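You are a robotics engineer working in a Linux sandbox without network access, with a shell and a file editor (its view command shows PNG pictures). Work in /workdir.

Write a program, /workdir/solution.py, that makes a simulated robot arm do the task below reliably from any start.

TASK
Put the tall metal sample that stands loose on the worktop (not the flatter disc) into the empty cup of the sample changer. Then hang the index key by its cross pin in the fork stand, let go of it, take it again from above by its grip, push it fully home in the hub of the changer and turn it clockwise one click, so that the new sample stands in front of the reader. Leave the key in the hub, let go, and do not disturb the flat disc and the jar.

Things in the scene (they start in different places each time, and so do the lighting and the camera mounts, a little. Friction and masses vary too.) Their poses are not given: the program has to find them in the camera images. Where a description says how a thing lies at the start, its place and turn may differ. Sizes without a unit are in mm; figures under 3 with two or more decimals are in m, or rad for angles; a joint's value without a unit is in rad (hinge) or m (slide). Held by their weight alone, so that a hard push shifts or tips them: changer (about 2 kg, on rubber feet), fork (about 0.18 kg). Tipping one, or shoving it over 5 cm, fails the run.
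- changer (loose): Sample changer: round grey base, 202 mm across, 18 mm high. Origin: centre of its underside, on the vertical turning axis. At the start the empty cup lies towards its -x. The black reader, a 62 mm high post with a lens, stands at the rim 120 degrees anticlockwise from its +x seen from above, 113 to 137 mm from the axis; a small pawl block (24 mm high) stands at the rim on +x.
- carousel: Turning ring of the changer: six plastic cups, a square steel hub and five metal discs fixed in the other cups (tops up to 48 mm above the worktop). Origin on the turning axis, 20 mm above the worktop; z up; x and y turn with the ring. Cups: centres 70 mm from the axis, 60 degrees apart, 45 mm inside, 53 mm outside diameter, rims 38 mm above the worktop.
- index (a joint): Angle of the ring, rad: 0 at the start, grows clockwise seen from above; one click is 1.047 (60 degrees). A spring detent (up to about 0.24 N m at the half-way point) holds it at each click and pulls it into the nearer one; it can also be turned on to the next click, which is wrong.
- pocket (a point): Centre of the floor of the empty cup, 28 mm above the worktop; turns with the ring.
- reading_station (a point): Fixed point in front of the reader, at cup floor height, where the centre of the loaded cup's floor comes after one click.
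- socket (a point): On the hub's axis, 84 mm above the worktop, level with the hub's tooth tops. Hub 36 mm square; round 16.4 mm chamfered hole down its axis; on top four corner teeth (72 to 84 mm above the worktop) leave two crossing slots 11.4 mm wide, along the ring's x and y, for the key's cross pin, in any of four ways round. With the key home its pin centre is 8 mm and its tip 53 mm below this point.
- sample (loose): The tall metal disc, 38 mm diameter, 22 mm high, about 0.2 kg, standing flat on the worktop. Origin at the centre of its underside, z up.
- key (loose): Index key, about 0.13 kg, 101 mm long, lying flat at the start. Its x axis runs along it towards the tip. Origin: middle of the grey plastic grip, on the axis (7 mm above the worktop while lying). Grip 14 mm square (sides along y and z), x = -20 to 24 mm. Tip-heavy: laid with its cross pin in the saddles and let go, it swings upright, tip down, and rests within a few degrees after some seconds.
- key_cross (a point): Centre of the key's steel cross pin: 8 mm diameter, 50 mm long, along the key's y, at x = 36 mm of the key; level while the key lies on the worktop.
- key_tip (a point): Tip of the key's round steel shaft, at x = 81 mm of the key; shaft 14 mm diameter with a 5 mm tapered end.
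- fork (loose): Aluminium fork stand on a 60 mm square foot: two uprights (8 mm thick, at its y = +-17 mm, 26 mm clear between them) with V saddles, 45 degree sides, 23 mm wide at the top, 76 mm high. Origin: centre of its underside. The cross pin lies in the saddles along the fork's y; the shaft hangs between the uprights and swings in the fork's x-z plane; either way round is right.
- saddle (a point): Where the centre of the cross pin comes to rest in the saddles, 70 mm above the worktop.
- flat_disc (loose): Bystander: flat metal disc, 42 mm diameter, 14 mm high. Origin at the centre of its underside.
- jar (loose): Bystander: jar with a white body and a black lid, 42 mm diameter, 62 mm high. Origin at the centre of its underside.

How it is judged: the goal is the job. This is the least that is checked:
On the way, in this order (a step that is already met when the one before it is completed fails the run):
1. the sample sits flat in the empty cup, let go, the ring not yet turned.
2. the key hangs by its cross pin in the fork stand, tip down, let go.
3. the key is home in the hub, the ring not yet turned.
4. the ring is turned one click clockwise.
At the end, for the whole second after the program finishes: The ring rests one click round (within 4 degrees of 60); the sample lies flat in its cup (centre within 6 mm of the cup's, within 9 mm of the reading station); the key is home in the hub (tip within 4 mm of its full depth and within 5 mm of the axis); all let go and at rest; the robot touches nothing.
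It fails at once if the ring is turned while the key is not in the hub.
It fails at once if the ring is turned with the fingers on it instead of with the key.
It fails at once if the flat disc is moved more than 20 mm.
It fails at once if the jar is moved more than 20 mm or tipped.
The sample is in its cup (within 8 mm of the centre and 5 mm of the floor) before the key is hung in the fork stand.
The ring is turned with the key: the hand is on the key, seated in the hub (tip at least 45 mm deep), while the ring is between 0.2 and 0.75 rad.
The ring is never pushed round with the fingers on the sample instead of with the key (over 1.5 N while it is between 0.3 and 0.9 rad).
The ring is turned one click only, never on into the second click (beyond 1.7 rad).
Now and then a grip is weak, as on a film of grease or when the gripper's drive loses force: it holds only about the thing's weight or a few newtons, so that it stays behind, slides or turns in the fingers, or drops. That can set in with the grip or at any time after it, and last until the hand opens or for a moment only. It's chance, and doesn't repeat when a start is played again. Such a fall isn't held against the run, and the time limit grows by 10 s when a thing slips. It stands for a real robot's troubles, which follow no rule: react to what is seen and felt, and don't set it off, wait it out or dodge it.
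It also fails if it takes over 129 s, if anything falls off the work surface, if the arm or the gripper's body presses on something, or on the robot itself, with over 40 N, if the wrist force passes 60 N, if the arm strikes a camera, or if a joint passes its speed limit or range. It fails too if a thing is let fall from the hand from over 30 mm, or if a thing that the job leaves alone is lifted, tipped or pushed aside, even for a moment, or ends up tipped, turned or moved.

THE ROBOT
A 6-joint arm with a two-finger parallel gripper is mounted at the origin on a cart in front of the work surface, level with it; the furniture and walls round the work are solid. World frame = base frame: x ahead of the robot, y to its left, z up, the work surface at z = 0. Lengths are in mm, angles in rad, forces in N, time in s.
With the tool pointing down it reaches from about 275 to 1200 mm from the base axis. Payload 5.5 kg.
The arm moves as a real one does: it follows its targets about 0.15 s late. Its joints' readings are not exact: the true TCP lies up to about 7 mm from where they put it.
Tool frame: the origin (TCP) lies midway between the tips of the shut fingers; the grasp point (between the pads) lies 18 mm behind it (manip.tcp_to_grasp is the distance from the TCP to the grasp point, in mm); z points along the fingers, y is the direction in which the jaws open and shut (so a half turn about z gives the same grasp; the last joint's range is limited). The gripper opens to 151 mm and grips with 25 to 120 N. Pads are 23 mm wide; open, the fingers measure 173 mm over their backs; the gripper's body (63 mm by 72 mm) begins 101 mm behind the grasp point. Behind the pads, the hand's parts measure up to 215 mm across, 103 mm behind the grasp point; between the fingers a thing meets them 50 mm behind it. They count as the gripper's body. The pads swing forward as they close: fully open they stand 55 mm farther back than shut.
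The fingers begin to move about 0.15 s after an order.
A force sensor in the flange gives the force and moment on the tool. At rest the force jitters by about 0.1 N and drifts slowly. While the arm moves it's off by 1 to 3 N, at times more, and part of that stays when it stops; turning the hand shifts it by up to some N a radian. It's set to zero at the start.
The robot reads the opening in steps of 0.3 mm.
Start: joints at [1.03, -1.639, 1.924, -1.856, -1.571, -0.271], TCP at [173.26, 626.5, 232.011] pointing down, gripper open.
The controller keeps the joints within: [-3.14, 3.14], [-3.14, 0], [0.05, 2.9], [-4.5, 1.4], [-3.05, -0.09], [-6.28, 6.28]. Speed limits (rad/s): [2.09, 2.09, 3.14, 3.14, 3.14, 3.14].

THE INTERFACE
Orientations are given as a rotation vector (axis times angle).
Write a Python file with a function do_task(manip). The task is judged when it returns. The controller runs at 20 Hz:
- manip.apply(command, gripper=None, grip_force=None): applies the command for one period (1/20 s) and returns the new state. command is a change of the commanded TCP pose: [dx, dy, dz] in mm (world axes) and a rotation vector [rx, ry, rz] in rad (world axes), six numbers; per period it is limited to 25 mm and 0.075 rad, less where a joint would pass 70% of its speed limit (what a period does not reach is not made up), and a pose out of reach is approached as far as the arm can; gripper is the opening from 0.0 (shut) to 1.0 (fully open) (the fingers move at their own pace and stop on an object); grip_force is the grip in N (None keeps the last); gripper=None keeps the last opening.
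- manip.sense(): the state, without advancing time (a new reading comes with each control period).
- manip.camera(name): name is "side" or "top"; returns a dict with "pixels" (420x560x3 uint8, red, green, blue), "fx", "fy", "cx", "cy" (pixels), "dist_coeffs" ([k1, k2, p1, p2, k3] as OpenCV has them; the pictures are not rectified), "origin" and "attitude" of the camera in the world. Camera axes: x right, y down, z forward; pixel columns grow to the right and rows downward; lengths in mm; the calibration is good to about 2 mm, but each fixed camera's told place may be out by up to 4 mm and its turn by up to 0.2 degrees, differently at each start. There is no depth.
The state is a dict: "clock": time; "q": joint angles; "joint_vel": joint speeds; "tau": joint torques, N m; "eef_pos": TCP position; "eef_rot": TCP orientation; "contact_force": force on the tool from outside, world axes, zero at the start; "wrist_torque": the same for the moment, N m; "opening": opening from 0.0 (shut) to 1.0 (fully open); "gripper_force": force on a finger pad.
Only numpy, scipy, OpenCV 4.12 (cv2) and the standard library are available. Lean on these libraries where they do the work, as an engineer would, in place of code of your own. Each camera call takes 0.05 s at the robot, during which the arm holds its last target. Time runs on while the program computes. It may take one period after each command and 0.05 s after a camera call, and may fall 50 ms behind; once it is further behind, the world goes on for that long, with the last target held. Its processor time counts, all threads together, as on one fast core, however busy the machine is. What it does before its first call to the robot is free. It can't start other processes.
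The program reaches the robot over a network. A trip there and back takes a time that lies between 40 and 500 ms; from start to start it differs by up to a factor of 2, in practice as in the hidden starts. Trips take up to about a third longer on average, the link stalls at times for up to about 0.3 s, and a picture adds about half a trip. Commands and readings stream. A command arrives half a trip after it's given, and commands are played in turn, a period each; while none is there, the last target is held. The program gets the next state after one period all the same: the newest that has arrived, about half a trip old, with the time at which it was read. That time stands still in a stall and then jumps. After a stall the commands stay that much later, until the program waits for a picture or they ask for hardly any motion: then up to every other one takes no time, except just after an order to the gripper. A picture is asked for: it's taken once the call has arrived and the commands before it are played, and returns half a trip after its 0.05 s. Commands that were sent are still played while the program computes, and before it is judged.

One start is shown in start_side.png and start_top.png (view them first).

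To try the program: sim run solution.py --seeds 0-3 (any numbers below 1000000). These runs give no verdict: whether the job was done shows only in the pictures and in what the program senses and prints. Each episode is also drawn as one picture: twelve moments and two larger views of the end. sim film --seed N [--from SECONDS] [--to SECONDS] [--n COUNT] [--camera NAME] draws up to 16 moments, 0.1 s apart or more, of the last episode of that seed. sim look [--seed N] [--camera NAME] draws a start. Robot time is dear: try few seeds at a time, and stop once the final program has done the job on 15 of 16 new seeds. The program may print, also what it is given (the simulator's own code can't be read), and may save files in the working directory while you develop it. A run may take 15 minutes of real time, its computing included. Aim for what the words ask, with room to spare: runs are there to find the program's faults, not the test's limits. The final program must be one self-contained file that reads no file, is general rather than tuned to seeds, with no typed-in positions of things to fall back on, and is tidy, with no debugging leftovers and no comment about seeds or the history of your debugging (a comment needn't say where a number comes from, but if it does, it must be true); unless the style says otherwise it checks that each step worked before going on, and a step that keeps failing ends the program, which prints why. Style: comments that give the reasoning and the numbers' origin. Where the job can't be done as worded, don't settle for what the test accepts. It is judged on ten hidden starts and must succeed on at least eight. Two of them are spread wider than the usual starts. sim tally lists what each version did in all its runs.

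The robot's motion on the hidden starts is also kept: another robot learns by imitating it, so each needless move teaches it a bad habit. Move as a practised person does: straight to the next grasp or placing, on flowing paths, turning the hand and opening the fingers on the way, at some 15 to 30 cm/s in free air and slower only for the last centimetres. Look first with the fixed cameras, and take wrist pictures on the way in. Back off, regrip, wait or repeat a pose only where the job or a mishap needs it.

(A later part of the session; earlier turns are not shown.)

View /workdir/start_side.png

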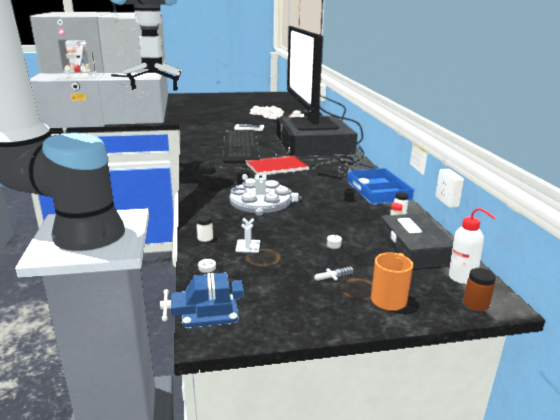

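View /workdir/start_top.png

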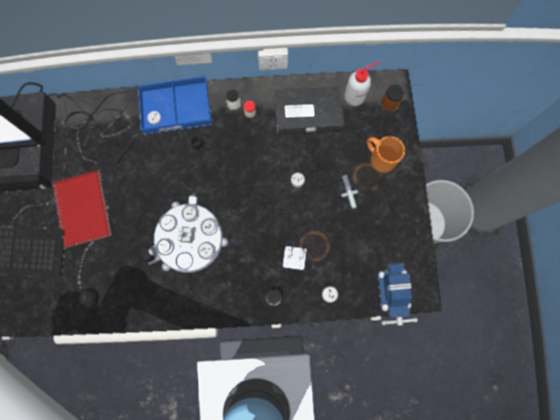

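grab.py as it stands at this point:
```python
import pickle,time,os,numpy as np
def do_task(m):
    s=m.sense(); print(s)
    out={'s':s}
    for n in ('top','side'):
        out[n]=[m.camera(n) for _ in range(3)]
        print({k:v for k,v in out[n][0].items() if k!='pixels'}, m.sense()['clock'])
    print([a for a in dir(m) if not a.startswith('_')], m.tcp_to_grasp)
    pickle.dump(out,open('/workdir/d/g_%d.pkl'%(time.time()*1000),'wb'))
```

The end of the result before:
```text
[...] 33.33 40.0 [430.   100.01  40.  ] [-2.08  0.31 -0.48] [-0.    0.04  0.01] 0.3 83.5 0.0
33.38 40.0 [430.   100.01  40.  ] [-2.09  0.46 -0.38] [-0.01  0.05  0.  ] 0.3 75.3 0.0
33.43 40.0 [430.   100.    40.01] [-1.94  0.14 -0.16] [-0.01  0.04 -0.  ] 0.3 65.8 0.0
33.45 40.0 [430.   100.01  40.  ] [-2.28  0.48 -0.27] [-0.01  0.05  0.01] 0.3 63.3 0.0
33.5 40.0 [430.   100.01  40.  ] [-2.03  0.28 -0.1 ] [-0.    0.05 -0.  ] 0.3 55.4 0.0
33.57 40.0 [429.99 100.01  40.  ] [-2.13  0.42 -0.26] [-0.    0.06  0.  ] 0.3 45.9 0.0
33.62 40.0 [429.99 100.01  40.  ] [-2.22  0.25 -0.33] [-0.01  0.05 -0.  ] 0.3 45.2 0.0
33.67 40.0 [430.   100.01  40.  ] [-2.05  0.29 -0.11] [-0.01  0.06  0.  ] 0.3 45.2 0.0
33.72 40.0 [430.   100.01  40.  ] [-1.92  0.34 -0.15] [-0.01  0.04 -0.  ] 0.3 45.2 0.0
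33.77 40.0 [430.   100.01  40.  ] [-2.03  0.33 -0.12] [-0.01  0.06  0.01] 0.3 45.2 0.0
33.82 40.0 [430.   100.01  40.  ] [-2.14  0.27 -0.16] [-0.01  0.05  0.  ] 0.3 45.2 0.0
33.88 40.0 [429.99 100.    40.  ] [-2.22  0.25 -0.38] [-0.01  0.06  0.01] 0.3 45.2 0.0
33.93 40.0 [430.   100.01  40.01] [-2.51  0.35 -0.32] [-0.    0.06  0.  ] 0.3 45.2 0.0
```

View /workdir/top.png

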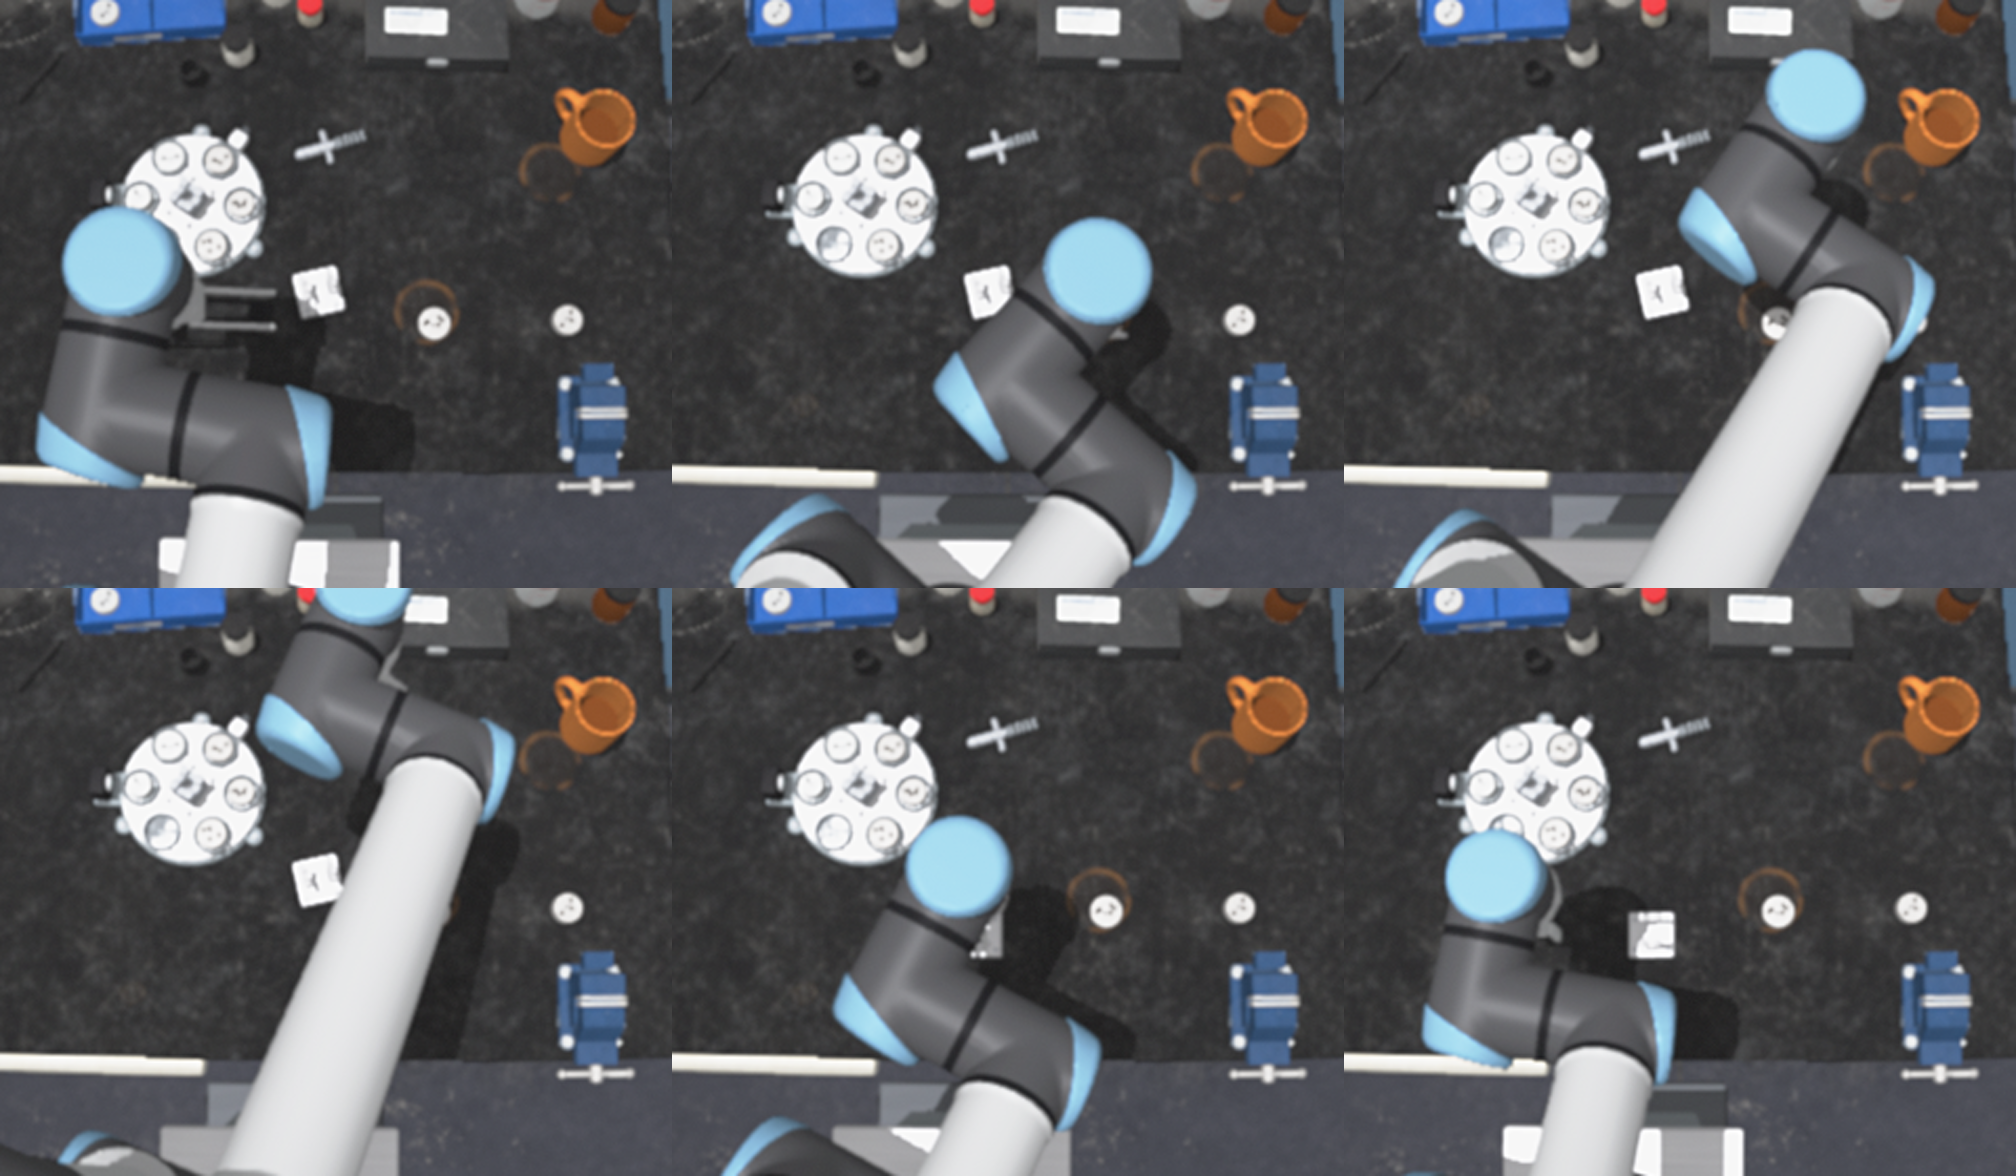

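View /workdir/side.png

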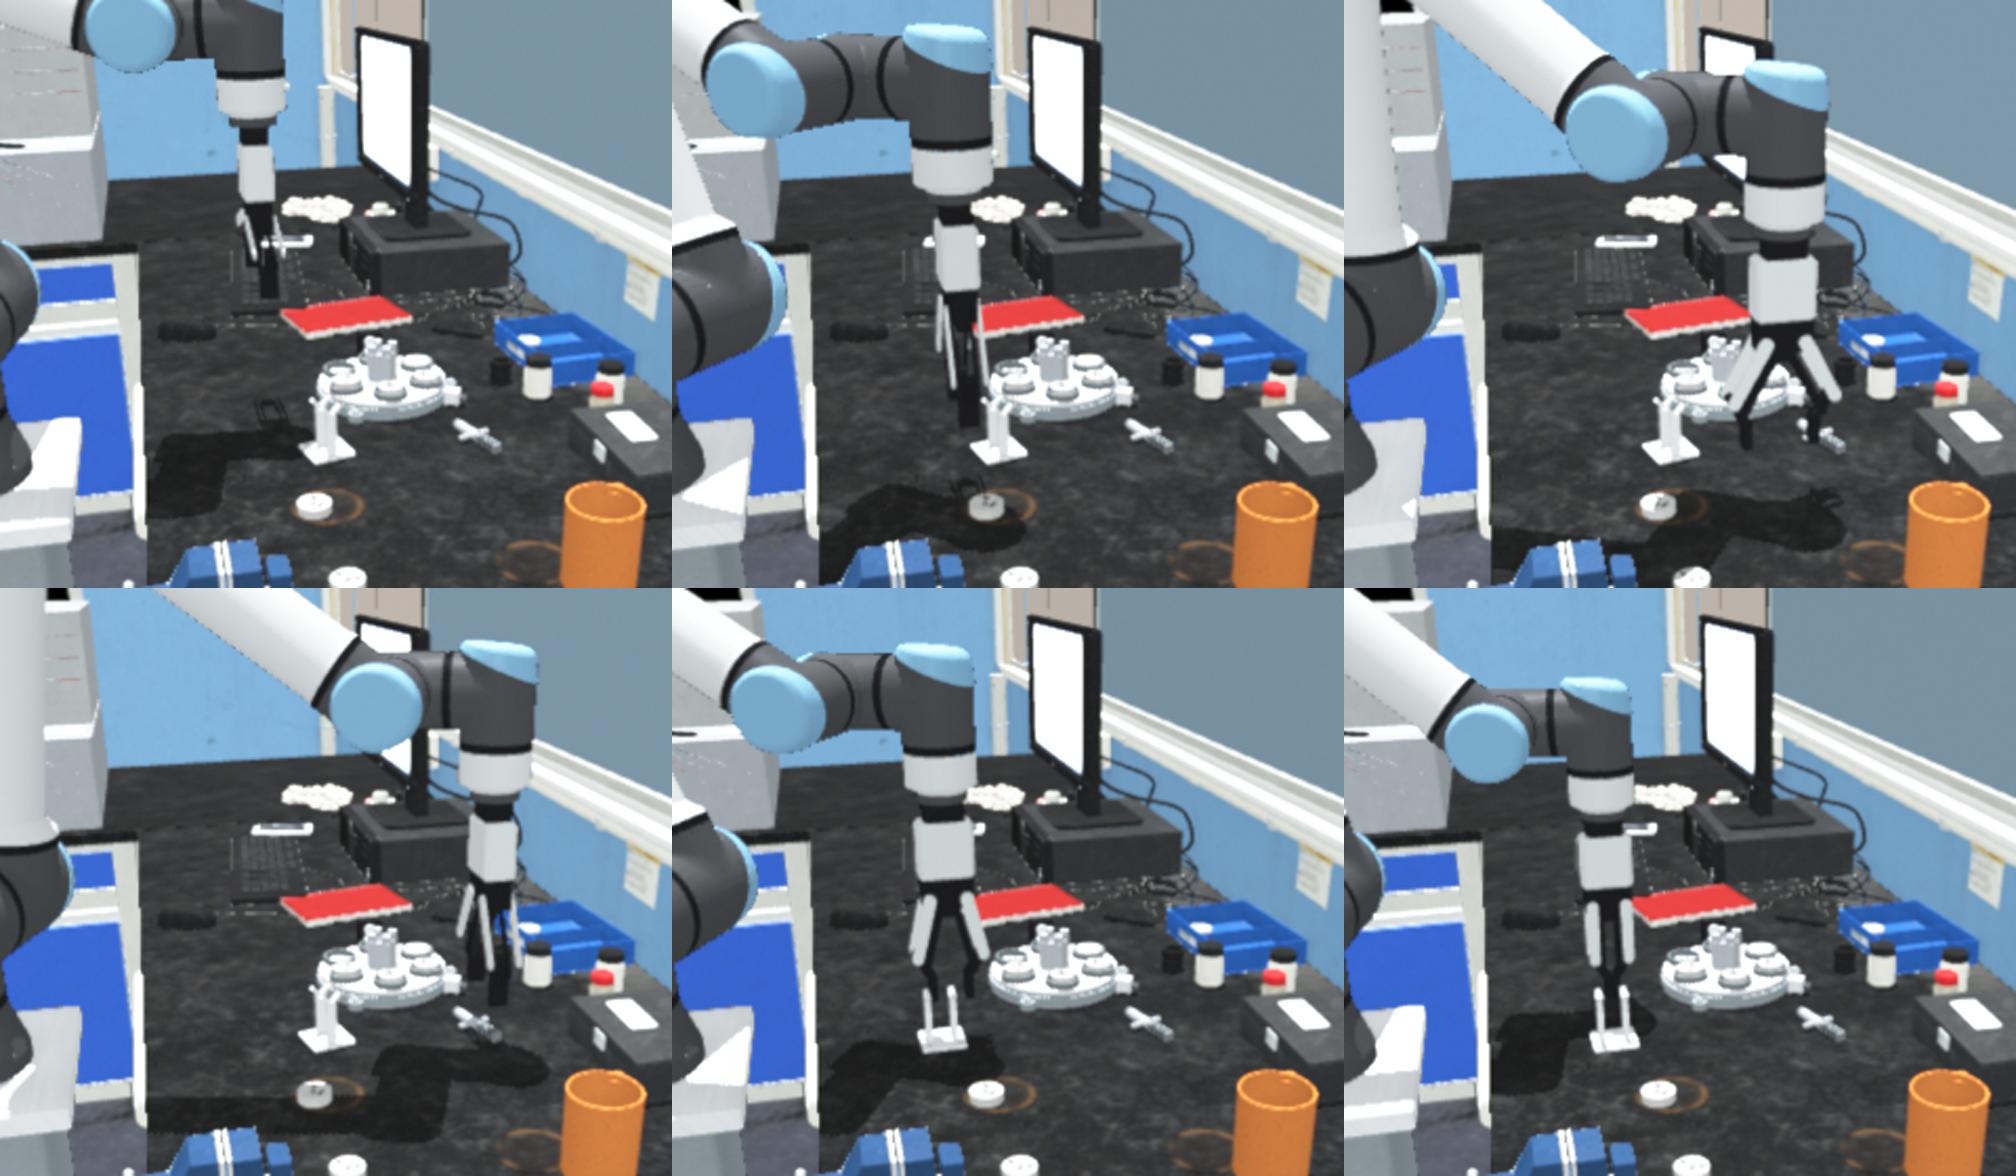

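```bash
cd /workdir; cat > grab.py <<'E'
import pickle,time
def do_task(m):
    out={n:[m.camera(n)] for n in ('top','side')}; out['s']=m.sense()
    h=int(out['top'][0]['origin'][0]*1000)
    print(h, out['s']['clock'])
    pickle.dump(out,open('/workdir/d/h_%d.pkl'%h,'wb'))
E
sim run grab.py --seeds 4-19 > o.txt; python3 - <<'E'
import re,os,glob,pickle
t=open('o.txt').read()
for s,h,c in re.findall(r'seed (\d+): ran.*?printed:\s+(\d+) ([\d.]+)',t,re.S):
    os.rename(f'd/h_{h}.pkl',f'd/s{s}.pkl'); print(s,c,end='; ')
for i,f in enumerate(sorted(glob.glob('d/g_*.pkl'))): os.rename(f,f'd/s{i}.pkl')
import cv2,numpy as np
from scipy.spatial.transform import Rotation as R
T=[]
for i in range(20):
    c=pickle.load(open(f'd/s{i}.pkl','rb'))['top'][0]
    x,y=np.meshgrid(np.arange(950,280,-2.),np.arange(450,-550,-2.),indexing='ij')
    P=R.from_rotvec(c['attitude']).inv().apply(np.stack([x,y,0*x],-1).reshape(-1,3)-c['origin'])
    u=P[:,:2]/P[:,2:]; u*=1+c['dist_coeffs'][0]*(u**2).sum(1,keepdims=True)
    u=(u*c['fx']+[c['cx'],c['cy']]).reshape(*x.shape,2).astype('f4')
    im=cv2.remap(c['pixels'],u,None,cv2.INTER_LINEAR)[:,:,::-1].copy(); cv2.putText(im,str(i),(5,20),0,.7,(0,255,255),2);T.append(im)
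cv2.imwrite('T.png',np.vstack([np.hstack(T[i:i+4]) for i in range(0,20,4)]))
S=[cv2.resize(pickle.load(open(f'd/s{i}.pkl','rb'))['side'][0]['pixels'][140:330,160:440,::-1],None,fx=1.8,fy=1.8) for i in range(20)]
cv2.imwrite('S.png',np.vstack([np.hstack(S[i:i+4]) for i in range(0,20,4)]))
E
```

View /workdir/T.png

View /workdir/S.png

```text
4 0.9083; 5 0.7833; 6 0.8667; 7 0.9833; 8 1.0167; 9 0.975; 10 0.725; 11 0.7417; 12 1.2083; 13 1.1417; 14 1.05; 15 1.1; 16 0.7667; 17 0.7833; 18 1.125; 19 1.1417;
```

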